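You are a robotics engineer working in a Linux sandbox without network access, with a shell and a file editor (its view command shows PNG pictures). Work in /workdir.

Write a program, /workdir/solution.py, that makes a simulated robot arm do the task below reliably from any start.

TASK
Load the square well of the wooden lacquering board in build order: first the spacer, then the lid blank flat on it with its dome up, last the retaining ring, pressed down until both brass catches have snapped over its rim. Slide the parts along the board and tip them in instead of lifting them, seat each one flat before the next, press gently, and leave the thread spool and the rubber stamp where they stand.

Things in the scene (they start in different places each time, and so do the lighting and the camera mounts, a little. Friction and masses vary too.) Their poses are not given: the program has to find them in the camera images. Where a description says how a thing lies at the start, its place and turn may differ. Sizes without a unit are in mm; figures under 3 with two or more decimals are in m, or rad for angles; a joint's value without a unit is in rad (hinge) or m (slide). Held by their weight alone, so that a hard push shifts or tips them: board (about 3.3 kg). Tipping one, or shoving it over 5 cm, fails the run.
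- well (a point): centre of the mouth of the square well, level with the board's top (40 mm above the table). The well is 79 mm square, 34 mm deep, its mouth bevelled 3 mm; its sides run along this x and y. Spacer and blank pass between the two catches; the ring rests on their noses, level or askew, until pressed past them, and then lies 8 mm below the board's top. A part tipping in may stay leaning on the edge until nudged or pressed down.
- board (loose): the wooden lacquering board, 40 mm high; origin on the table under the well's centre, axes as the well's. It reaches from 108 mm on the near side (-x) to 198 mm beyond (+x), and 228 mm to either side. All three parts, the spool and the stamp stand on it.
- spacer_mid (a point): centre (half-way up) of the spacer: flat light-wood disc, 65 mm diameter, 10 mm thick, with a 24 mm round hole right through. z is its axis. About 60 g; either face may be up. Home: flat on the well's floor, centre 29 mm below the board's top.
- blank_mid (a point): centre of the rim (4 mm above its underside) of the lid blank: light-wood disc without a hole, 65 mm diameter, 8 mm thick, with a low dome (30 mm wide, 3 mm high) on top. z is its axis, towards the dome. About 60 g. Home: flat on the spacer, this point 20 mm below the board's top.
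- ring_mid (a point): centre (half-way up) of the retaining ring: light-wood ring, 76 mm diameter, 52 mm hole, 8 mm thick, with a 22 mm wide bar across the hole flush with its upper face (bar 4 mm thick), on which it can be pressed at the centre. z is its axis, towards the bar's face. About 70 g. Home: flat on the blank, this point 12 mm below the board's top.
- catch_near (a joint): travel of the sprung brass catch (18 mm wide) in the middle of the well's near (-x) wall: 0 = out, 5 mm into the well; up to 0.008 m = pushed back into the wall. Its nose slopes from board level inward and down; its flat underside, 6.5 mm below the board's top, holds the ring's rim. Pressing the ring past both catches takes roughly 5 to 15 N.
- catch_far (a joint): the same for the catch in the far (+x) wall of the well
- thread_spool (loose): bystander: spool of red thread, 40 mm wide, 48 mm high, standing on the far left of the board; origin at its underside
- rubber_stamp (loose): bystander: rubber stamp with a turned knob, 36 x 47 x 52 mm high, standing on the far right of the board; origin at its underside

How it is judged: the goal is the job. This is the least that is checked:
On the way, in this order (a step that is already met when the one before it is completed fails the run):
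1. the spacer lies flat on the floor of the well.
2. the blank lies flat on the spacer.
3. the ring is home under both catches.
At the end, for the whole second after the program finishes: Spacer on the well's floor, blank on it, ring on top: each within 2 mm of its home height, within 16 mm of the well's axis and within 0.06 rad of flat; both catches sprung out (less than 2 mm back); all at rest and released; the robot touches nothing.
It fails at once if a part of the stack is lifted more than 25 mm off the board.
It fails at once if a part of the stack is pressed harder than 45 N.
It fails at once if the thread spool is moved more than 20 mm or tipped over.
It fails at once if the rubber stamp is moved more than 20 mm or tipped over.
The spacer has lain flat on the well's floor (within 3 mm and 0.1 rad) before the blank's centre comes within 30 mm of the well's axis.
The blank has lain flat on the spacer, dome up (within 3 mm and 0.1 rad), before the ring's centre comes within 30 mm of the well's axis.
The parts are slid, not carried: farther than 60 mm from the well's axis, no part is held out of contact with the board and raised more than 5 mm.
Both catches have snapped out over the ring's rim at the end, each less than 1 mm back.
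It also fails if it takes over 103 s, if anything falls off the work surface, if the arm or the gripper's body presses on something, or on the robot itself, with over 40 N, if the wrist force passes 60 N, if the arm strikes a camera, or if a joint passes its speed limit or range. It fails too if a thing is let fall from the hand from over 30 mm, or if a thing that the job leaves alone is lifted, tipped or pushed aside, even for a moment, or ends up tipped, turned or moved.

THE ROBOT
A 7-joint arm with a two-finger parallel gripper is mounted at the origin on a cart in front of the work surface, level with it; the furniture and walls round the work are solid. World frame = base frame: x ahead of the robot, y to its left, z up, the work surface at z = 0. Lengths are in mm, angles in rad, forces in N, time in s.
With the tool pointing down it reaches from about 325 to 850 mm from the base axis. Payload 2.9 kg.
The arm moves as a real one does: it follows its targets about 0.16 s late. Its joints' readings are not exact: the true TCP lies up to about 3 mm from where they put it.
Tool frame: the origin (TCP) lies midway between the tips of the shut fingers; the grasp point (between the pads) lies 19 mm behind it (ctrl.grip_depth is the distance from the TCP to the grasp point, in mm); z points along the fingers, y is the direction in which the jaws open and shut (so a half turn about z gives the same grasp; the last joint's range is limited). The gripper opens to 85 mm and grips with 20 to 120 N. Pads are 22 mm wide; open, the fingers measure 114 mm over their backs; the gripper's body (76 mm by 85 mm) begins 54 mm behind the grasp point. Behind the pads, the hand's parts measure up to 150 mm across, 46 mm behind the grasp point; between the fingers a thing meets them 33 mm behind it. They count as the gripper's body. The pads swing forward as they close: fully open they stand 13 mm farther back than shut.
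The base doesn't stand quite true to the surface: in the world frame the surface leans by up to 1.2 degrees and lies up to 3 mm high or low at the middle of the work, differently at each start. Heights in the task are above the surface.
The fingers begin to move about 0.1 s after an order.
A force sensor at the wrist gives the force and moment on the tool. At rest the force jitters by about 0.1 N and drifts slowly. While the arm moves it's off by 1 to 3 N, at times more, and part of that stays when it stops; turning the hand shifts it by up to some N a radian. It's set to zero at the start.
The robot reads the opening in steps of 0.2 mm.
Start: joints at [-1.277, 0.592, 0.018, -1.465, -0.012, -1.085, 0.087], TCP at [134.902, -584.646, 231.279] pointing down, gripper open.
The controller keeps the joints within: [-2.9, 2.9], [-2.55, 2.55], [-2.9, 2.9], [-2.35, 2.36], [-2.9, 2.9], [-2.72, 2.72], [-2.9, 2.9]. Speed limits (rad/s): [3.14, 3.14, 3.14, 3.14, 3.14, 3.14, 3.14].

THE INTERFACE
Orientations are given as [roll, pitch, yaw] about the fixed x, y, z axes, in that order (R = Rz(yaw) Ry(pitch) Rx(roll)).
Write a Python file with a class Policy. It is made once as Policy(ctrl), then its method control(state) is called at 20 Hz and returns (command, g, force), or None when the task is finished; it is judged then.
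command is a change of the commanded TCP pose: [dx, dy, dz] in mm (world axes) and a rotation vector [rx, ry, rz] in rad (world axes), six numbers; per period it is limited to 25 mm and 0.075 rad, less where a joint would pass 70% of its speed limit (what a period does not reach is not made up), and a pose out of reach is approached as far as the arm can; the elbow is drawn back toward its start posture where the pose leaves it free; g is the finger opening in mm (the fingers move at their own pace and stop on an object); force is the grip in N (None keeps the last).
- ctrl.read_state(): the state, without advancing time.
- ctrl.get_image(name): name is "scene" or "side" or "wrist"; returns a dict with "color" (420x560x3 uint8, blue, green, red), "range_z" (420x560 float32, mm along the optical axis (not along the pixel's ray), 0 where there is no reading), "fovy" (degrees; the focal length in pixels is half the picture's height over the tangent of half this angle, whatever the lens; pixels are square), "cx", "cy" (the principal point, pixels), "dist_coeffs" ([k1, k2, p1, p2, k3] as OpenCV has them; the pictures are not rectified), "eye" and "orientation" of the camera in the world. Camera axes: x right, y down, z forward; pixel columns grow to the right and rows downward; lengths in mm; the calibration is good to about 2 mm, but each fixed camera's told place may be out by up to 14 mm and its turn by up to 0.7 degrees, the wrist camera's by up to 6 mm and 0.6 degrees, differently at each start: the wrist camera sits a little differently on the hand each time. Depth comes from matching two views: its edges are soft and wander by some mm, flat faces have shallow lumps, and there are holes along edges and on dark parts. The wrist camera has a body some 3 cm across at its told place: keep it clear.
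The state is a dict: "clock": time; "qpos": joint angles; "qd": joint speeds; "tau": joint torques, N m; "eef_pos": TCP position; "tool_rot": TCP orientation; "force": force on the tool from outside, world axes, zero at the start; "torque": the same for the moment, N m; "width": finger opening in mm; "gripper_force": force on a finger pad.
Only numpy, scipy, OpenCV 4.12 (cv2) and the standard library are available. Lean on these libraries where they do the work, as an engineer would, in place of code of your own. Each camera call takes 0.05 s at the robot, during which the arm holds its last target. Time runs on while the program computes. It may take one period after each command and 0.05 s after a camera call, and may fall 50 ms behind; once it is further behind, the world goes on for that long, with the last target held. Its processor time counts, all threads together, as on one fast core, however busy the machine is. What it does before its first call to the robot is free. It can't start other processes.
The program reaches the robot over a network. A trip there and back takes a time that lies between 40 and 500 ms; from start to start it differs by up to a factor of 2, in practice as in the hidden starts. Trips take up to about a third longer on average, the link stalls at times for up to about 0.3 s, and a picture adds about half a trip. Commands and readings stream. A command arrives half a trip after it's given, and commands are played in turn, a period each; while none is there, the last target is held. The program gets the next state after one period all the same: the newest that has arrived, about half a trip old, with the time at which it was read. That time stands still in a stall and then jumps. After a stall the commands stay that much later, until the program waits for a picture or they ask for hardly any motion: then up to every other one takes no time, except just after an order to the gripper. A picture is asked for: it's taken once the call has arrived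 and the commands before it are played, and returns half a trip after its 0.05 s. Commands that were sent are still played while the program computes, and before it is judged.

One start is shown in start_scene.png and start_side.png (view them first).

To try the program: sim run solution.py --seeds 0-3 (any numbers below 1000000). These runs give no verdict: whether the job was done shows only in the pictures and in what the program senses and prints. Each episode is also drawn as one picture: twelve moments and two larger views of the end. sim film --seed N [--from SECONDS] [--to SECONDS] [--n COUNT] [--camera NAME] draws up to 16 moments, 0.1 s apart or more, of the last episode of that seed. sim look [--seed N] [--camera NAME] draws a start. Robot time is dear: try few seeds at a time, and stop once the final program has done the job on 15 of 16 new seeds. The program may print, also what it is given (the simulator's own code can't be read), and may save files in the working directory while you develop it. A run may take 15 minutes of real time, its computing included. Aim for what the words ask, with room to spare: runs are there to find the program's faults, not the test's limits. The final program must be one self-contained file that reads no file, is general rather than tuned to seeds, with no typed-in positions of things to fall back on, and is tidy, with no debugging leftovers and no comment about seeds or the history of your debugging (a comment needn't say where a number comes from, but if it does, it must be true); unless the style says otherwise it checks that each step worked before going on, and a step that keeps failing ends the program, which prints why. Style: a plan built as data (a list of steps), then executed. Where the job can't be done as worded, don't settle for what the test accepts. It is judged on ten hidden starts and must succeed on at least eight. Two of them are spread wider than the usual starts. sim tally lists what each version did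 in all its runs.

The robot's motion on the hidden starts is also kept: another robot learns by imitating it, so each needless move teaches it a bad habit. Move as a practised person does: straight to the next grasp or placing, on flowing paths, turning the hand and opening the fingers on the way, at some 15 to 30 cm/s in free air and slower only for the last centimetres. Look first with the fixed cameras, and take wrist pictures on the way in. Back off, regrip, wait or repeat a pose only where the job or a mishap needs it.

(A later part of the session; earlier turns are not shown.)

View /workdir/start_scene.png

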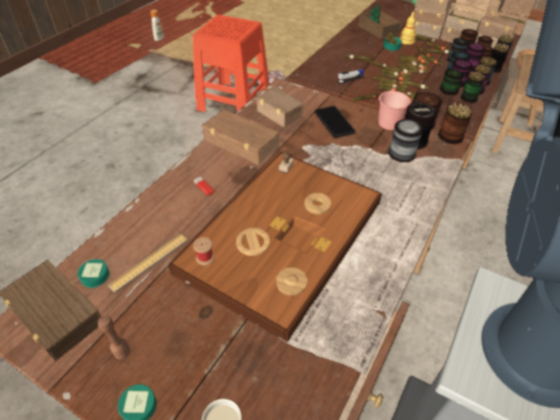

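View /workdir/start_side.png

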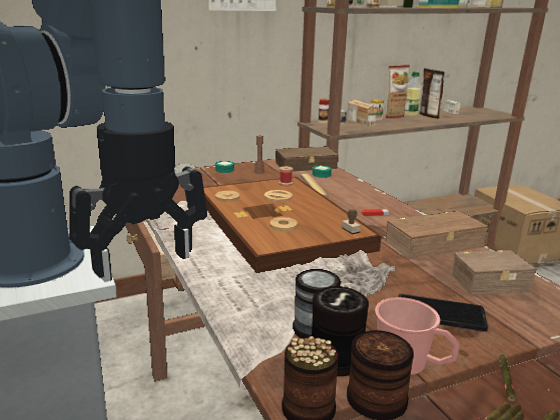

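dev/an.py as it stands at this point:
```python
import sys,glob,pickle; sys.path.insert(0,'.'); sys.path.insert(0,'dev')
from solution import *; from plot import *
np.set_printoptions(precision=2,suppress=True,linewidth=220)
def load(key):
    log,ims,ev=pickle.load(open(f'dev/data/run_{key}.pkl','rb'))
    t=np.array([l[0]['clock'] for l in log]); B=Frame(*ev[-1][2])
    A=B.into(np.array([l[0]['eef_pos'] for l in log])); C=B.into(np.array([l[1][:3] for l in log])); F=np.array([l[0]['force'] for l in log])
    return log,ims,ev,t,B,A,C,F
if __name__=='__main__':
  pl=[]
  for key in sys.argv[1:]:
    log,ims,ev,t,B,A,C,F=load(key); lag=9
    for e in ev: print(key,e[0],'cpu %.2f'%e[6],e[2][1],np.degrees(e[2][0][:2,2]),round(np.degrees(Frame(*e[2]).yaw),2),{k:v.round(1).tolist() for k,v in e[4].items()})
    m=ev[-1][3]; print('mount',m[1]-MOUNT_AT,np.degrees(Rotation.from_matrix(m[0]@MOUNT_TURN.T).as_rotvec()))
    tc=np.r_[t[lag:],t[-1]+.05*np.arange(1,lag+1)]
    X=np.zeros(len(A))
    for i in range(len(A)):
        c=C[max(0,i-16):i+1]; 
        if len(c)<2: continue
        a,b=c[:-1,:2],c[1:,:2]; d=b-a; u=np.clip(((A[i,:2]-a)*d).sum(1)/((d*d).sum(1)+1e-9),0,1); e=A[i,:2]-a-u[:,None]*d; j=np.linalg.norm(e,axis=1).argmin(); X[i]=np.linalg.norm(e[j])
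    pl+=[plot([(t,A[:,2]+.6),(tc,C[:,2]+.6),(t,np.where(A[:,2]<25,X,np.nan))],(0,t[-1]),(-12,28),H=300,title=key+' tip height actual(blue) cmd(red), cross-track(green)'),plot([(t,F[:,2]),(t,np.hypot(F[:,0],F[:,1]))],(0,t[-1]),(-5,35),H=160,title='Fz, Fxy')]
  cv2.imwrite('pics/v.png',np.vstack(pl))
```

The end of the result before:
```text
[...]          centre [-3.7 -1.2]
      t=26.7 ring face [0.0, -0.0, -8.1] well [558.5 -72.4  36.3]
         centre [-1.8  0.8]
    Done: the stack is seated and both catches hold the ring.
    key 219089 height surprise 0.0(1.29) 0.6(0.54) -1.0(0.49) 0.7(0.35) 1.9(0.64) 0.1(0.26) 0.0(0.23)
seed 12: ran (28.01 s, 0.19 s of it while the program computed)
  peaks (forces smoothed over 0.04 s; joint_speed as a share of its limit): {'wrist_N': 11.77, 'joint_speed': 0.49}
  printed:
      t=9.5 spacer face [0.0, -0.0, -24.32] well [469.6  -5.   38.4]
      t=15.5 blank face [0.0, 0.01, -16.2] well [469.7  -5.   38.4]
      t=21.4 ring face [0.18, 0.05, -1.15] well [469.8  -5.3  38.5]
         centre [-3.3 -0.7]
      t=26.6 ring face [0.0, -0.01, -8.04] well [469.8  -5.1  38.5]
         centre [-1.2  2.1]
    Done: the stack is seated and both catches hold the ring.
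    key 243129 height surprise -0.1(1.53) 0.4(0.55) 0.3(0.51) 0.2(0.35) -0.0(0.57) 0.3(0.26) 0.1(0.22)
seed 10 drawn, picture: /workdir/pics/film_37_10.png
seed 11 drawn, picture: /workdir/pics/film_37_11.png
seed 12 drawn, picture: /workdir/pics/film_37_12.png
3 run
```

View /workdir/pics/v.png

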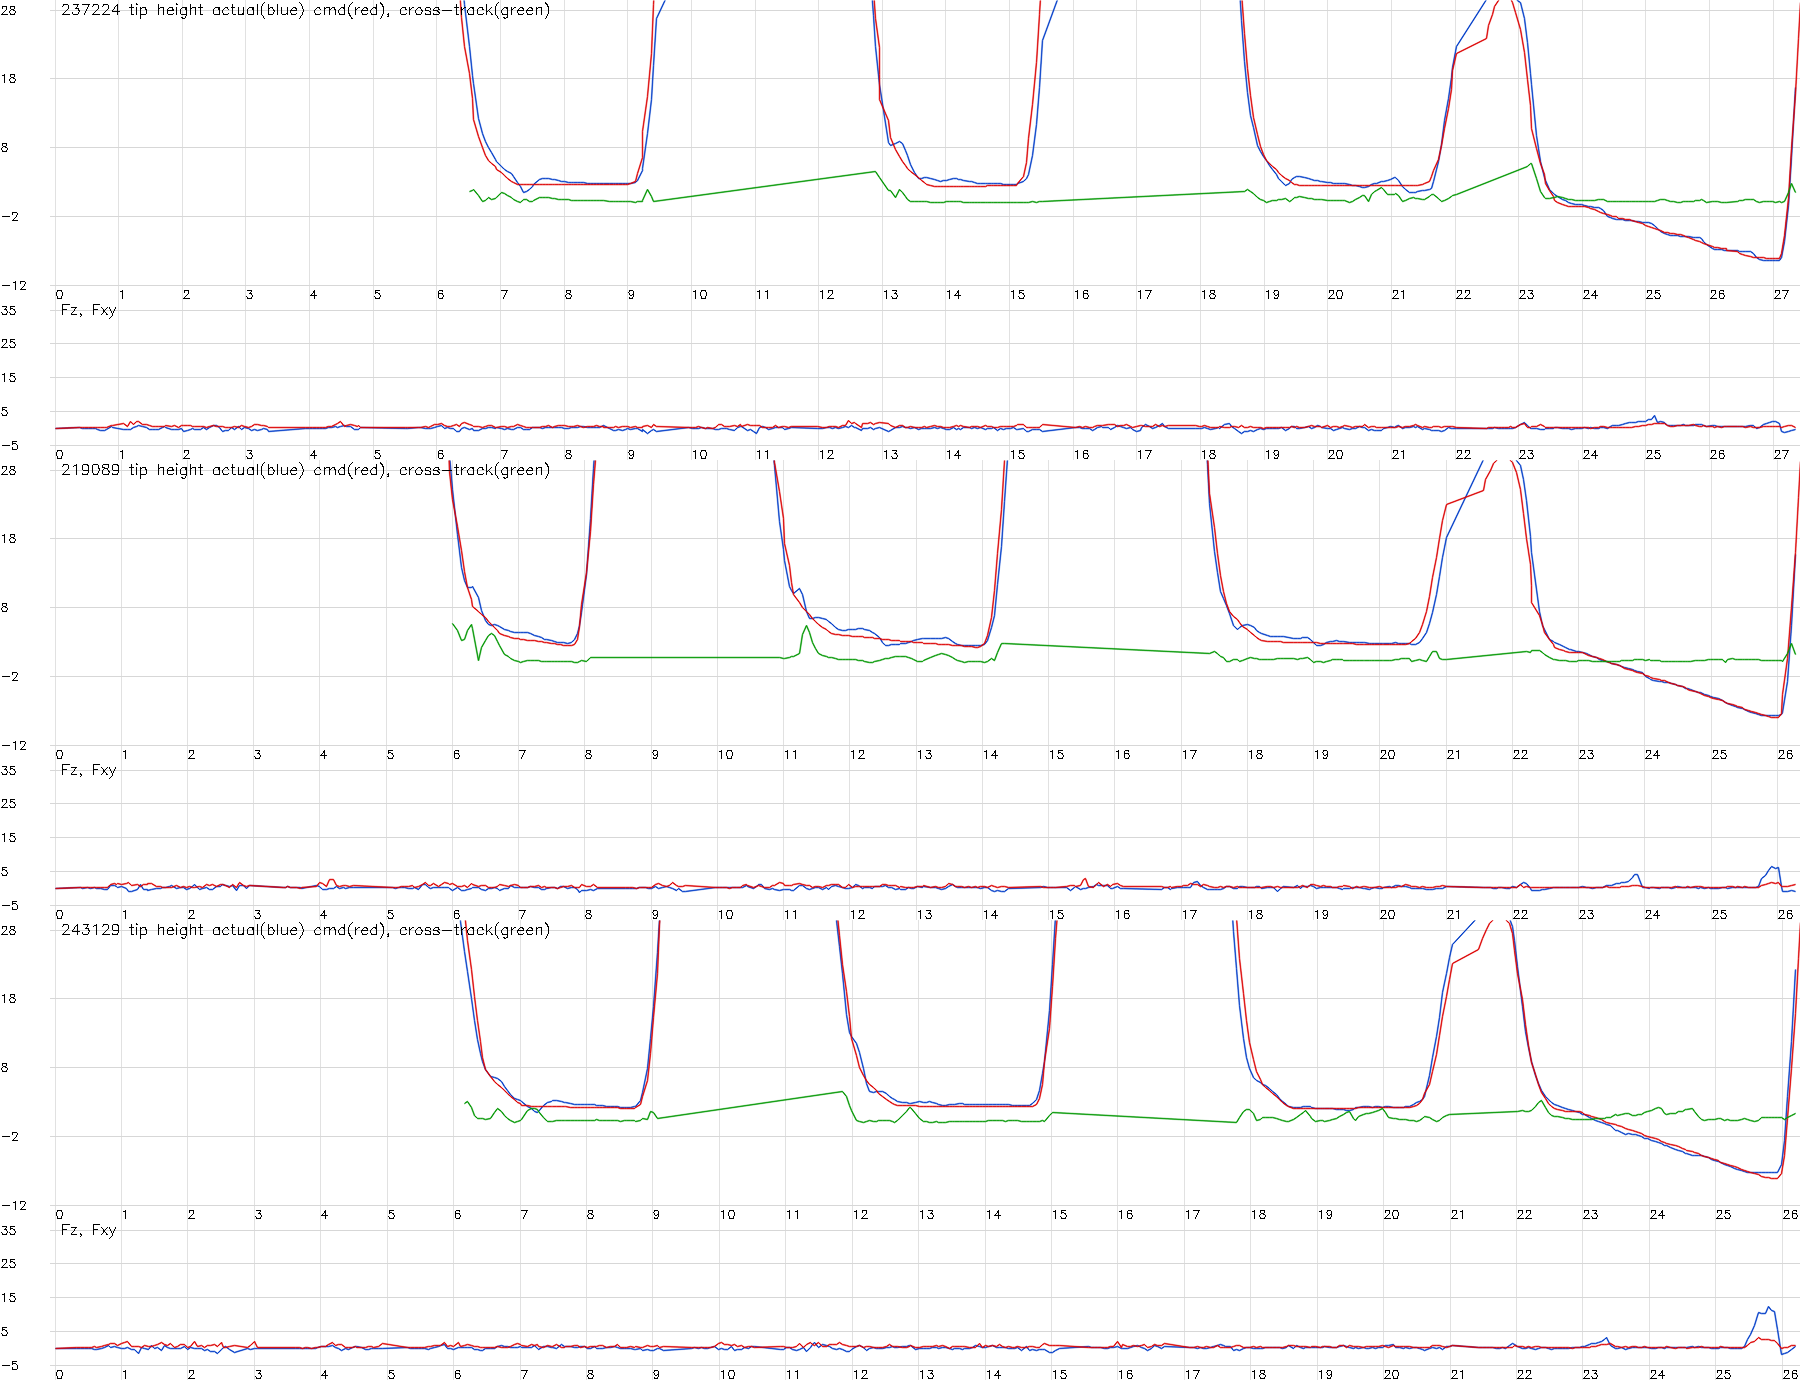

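```bash
cd /workdir; cat > dev/ov.py <<'E'
import sys; sys.path.insert(0,'dev')
from an import *
rows=[]
for key in sys.argv[2:]:
    log,ims,ev,t,B,A,C,F=load(key); o=[]; th=heading(np.linspace(0,2*np.pi,40)).T
    for e in ev[1:]:
        n,im,st,j=ims[e[1]]; v=View(im); v.pose=v.pose@Frame(MOUNT_TURN,MOUNT_AT).inverse()@Frame(*e[3]); b=Frame(*e[2]); a=im['color'].copy()
        def pts(P,c):
            for u in v.pixels(b.out(P)): 
                if abs(u).max()<2000: cv2.circle(a,tuple(np.rint(u).astype(int).tolist()),1,c,-1)
        pts(lifted(np.array([[1,1],[1,-1],[-1,1],[-1,-1]])*42.5,0.),(255,255,255))
        for k,p in e[4].items():
            xy=p+PARTS[k].radius*th; pts(lifted(xy,lifted(xy,1.)@e[5] if np.hypot(*p)<20 else PARTS[k].thickness),(255,0,0))
        cv2.putText(a,'%s %.1fs'%(key,st['clock']),(5,20),0,.7,(0,255,0),2); o.append(a)
    if sys.argv[1]=='all':
        o+=[o[0]*0]*(-len(o)%4); rows+=[cv2.resize(np.hstack(o[i:i+4]),None,fx=.85,fy=.85,interpolation=cv2.INTER_AREA) for i in range(0,len(o),4)]
    else: rows.append(np.hstack([x[110:330,150:400] for x in o[-2:]]))
if sys.argv[1]!='all':
    rows+=[rows[0]*0]*(-len(rows)%4); rows=[np.hstack(rows[i:i+4]) for i in range(0,len(rows),4)]
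cv2.imwrite('pics/v.png',np.vstack(rows))
E
python3 dev/ov.py all 219089 243129; python3 dev/an.py 219089 | cut -c1-70; python3 dev/ov.py all 219089 243129
```

View /workdir/pics/v.png

View /workdir/pics/film_37_11.png

```text
219089 0 cpu 0.06 [556.46 -77.29  33.19] [ 0.11 -0.03] -13.22 {'blank'
219089 52 cpu 0.06 [560.8  -73.24  35.57] [-0.52  0.81] -13.77 {'blank
219089 74 cpu 0.01 [560.79 -73.24  35.65] [-0.43  0.87] -13.77 {'blank
219089 137 cpu 0.03 [559.25 -73.2   36.17] [-0.46  0.91] -13.88 {'blan
219089 156 cpu 0.02 [559.26 -73.22  34.82] [-0.61  0.79] -13.88 {'blan
219089 245 cpu 0.02 [558.69 -73.21  36.33] [0.02 0.87] -13.82 {'ring':
219089 271 cpu 0.01 [558.69 -73.19  37.8 ] [0.3  0.52] -13.83 {'ring':
219089 358 cpu 0.03 [558.46 -72.87  36.31] [0.35 0.51] -13.81 {'ring':
219089 453 cpu 0.02 [558.54 -72.43  36.27] [0.33 0.49] -13.85 {'ring':
mount [ 5.8  -3.4  -2.71] [-0.1   0.56 -0.2 ]
```

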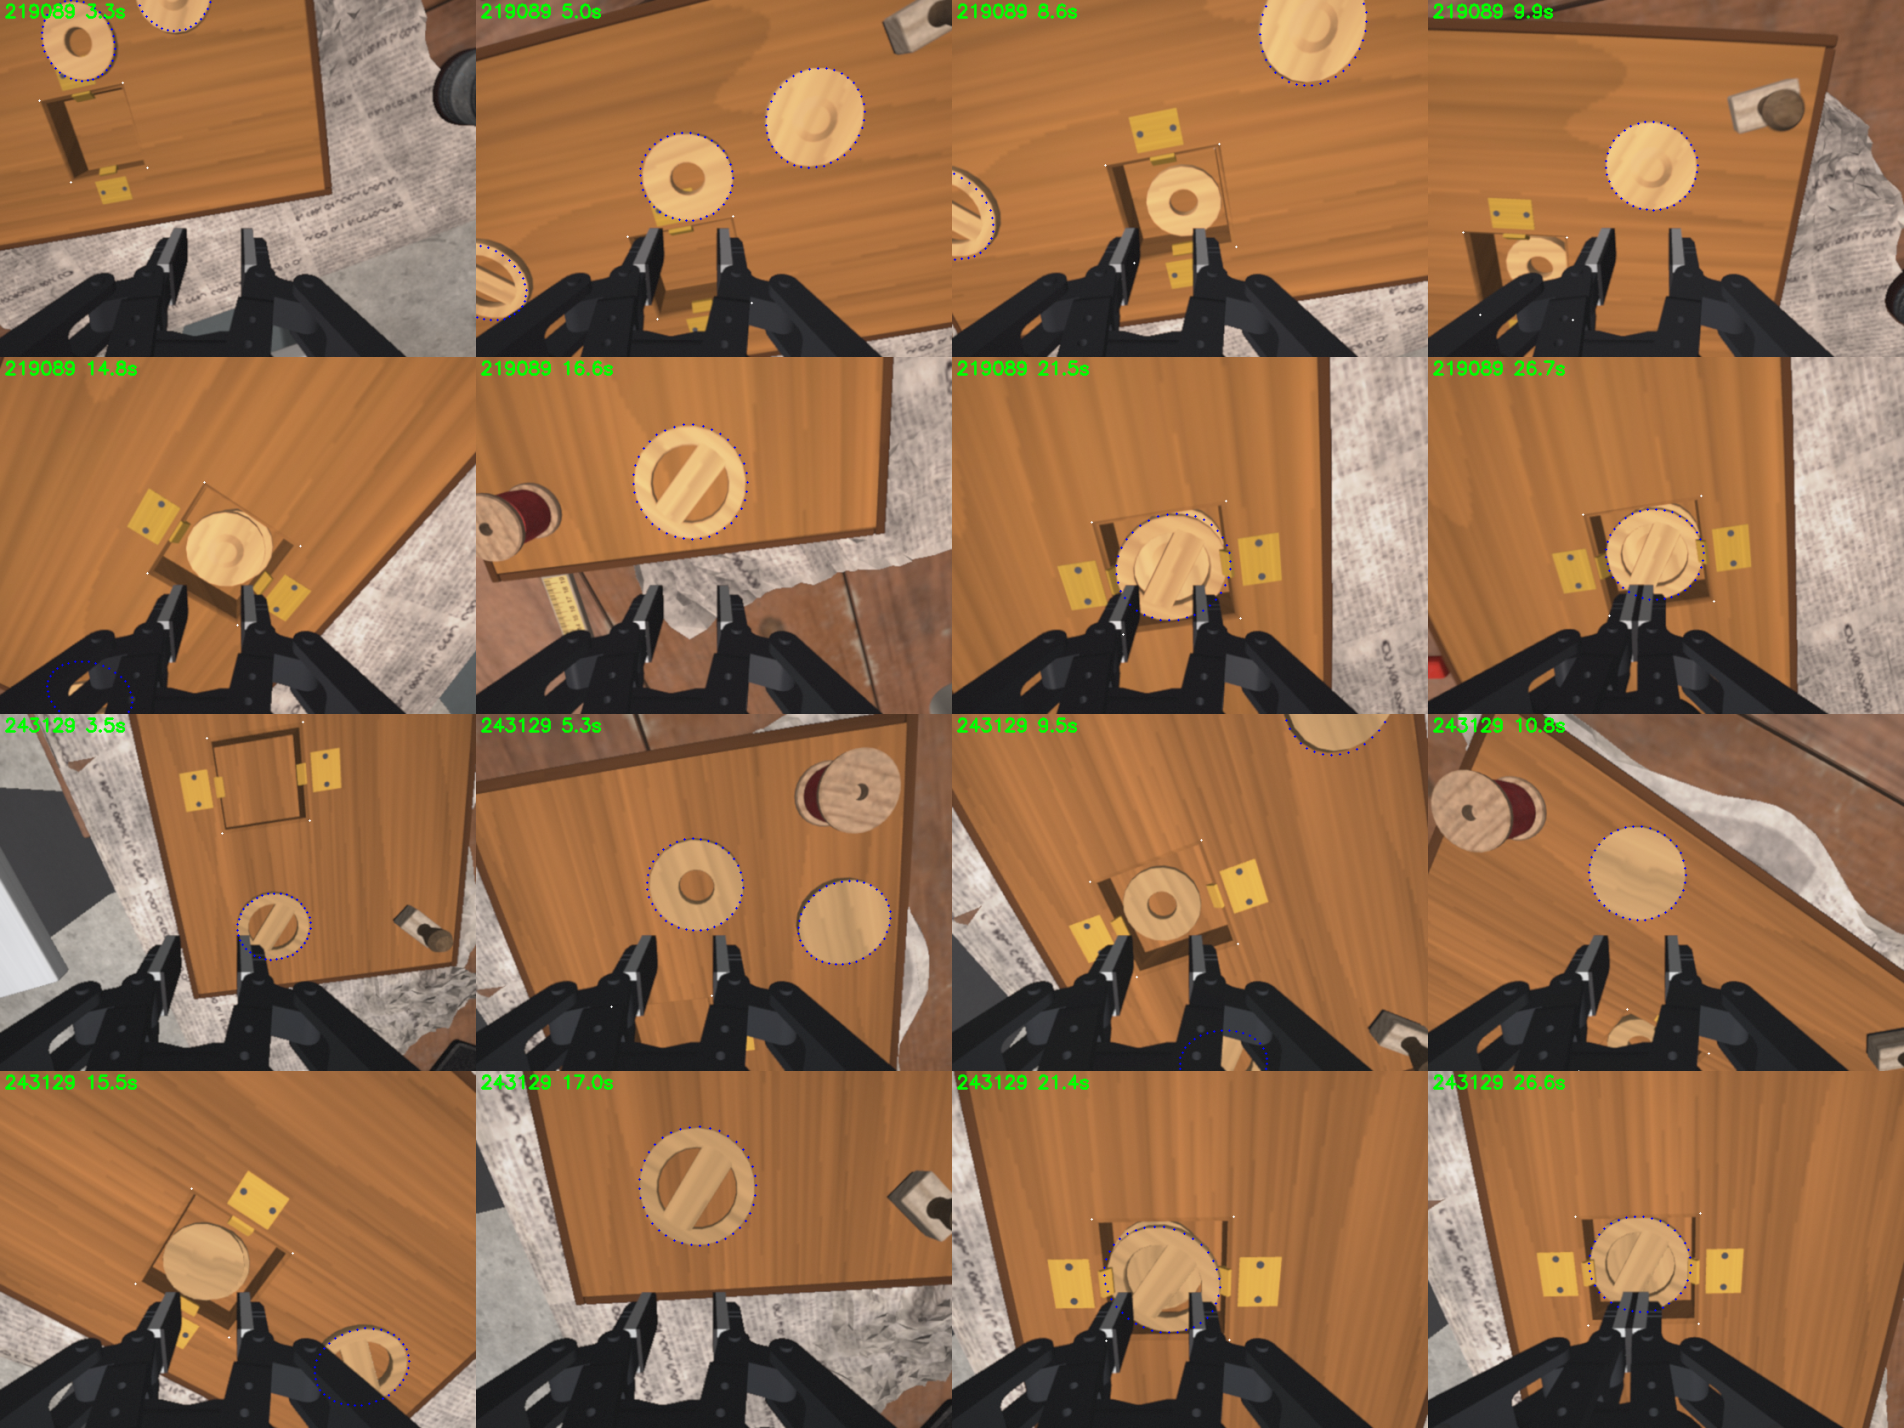

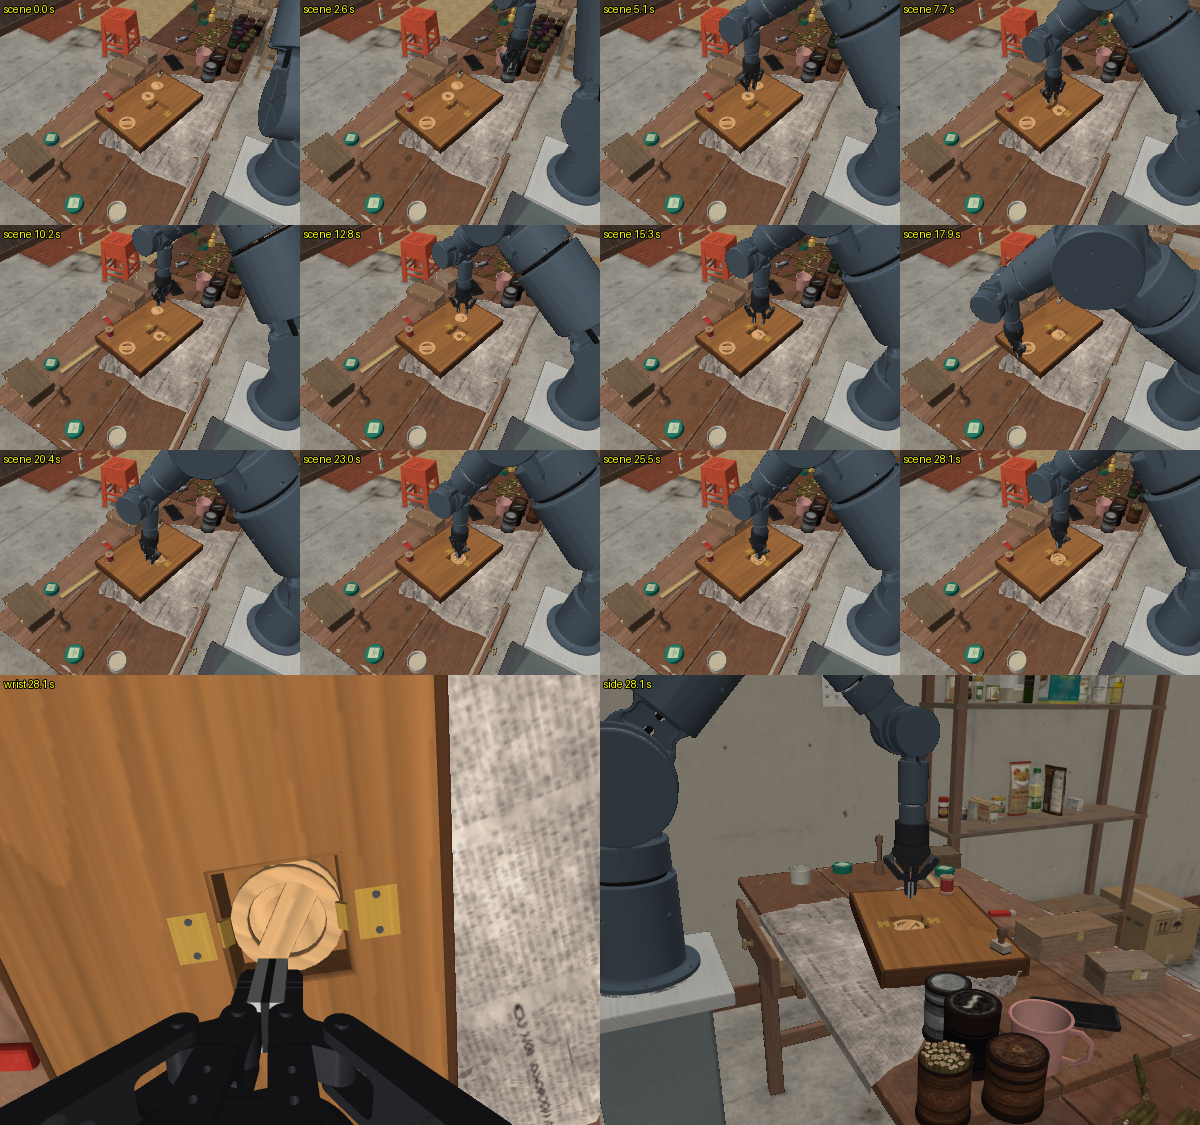

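```bash
cd /workdir; cat > dev/t5.py <<'E'
import sys; sys.path.insert(0,'dev')
from an import *
from scipy.ndimage import uniform_filter
for f in sorted(glob.glob('dev/data/probe*')+glob.glob('dev/data/run_*')):
    d=pickle.load(open(f,'rb')); ims=d[1]; b=find_board(View(ims[0][1])); A=[];Y=[];est=[]
    for n,im,st,j in ims:
        if n!='wrist': continue
        v=View(im); tool=v.pose@Frame(MOUNT_TURN,MOUNT_AT).inverse()
        if st['width']>20:
            try: est.append(np.degrees(Rotation.from_matrix(calibrate_mount(v,st['width']).turn@MOUNT_TURN.T).as_rotvec()))
            except Failure: print('fail')
        nrm=level_board(v,b).turn[:,2]
        A.append(np.c_[np.eye(2),-np.cross(tool.turn[:,0],nrm)[:2],-np.cross(tool.turn[:,1],nrm)[:2]]); Y.append(np.degrees(nrm[:2]))
    x,r=np.linalg.lstsq(np.vstack(A),np.concatenate(Y),rcond=None)[:2]
    print(f[9:],'multi-yaw',x[2:],'rms',np.sqrt(r/len(Y)/2),'pads first',est[0][:2],'mean',np.mean(est,0)[:2],'sd',np.std(est,0)[:2])
E
OMP_NUM_THREADS=1 python3 dev/t5.py
```

```text
probe_22850.pkl multi-yaw [-0.36  0.18] rms [0.05] pads first [-0.43  0.24] mean [-0.42  0.33] sd [0.02 0.12]
probe_22948.pkl multi-yaw [0.16 0.01] rms [0.05] pads first [0.14 0.13] mean [0.12 0.02] sd [0.06 0.06]
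run_219089.pkl multi-yaw [0.36 0.12] rms [0.03] pads first [-0.1   0.56] mean [-0.01  0.39] sd [0.2  0.24]
run_237224.pkl multi-yaw [-0.44  0.04] rms [0.03] pads first [-0.39  0.07] mean [-0.51  0.03] sd [0.11 0.09]
run_242544.pkl multi-yaw [-0.02 -0.31] rms [0.04] pads first [-0.02 -0.03] mean [-0.02  0.01] sd [0.01 0.04]
run_243129.pkl multi-yaw [-0.36  0.07] rms [0.06] pads first [-0.34  0.04] mean [-0.36  0.15] sd [0.02 0.12]
```

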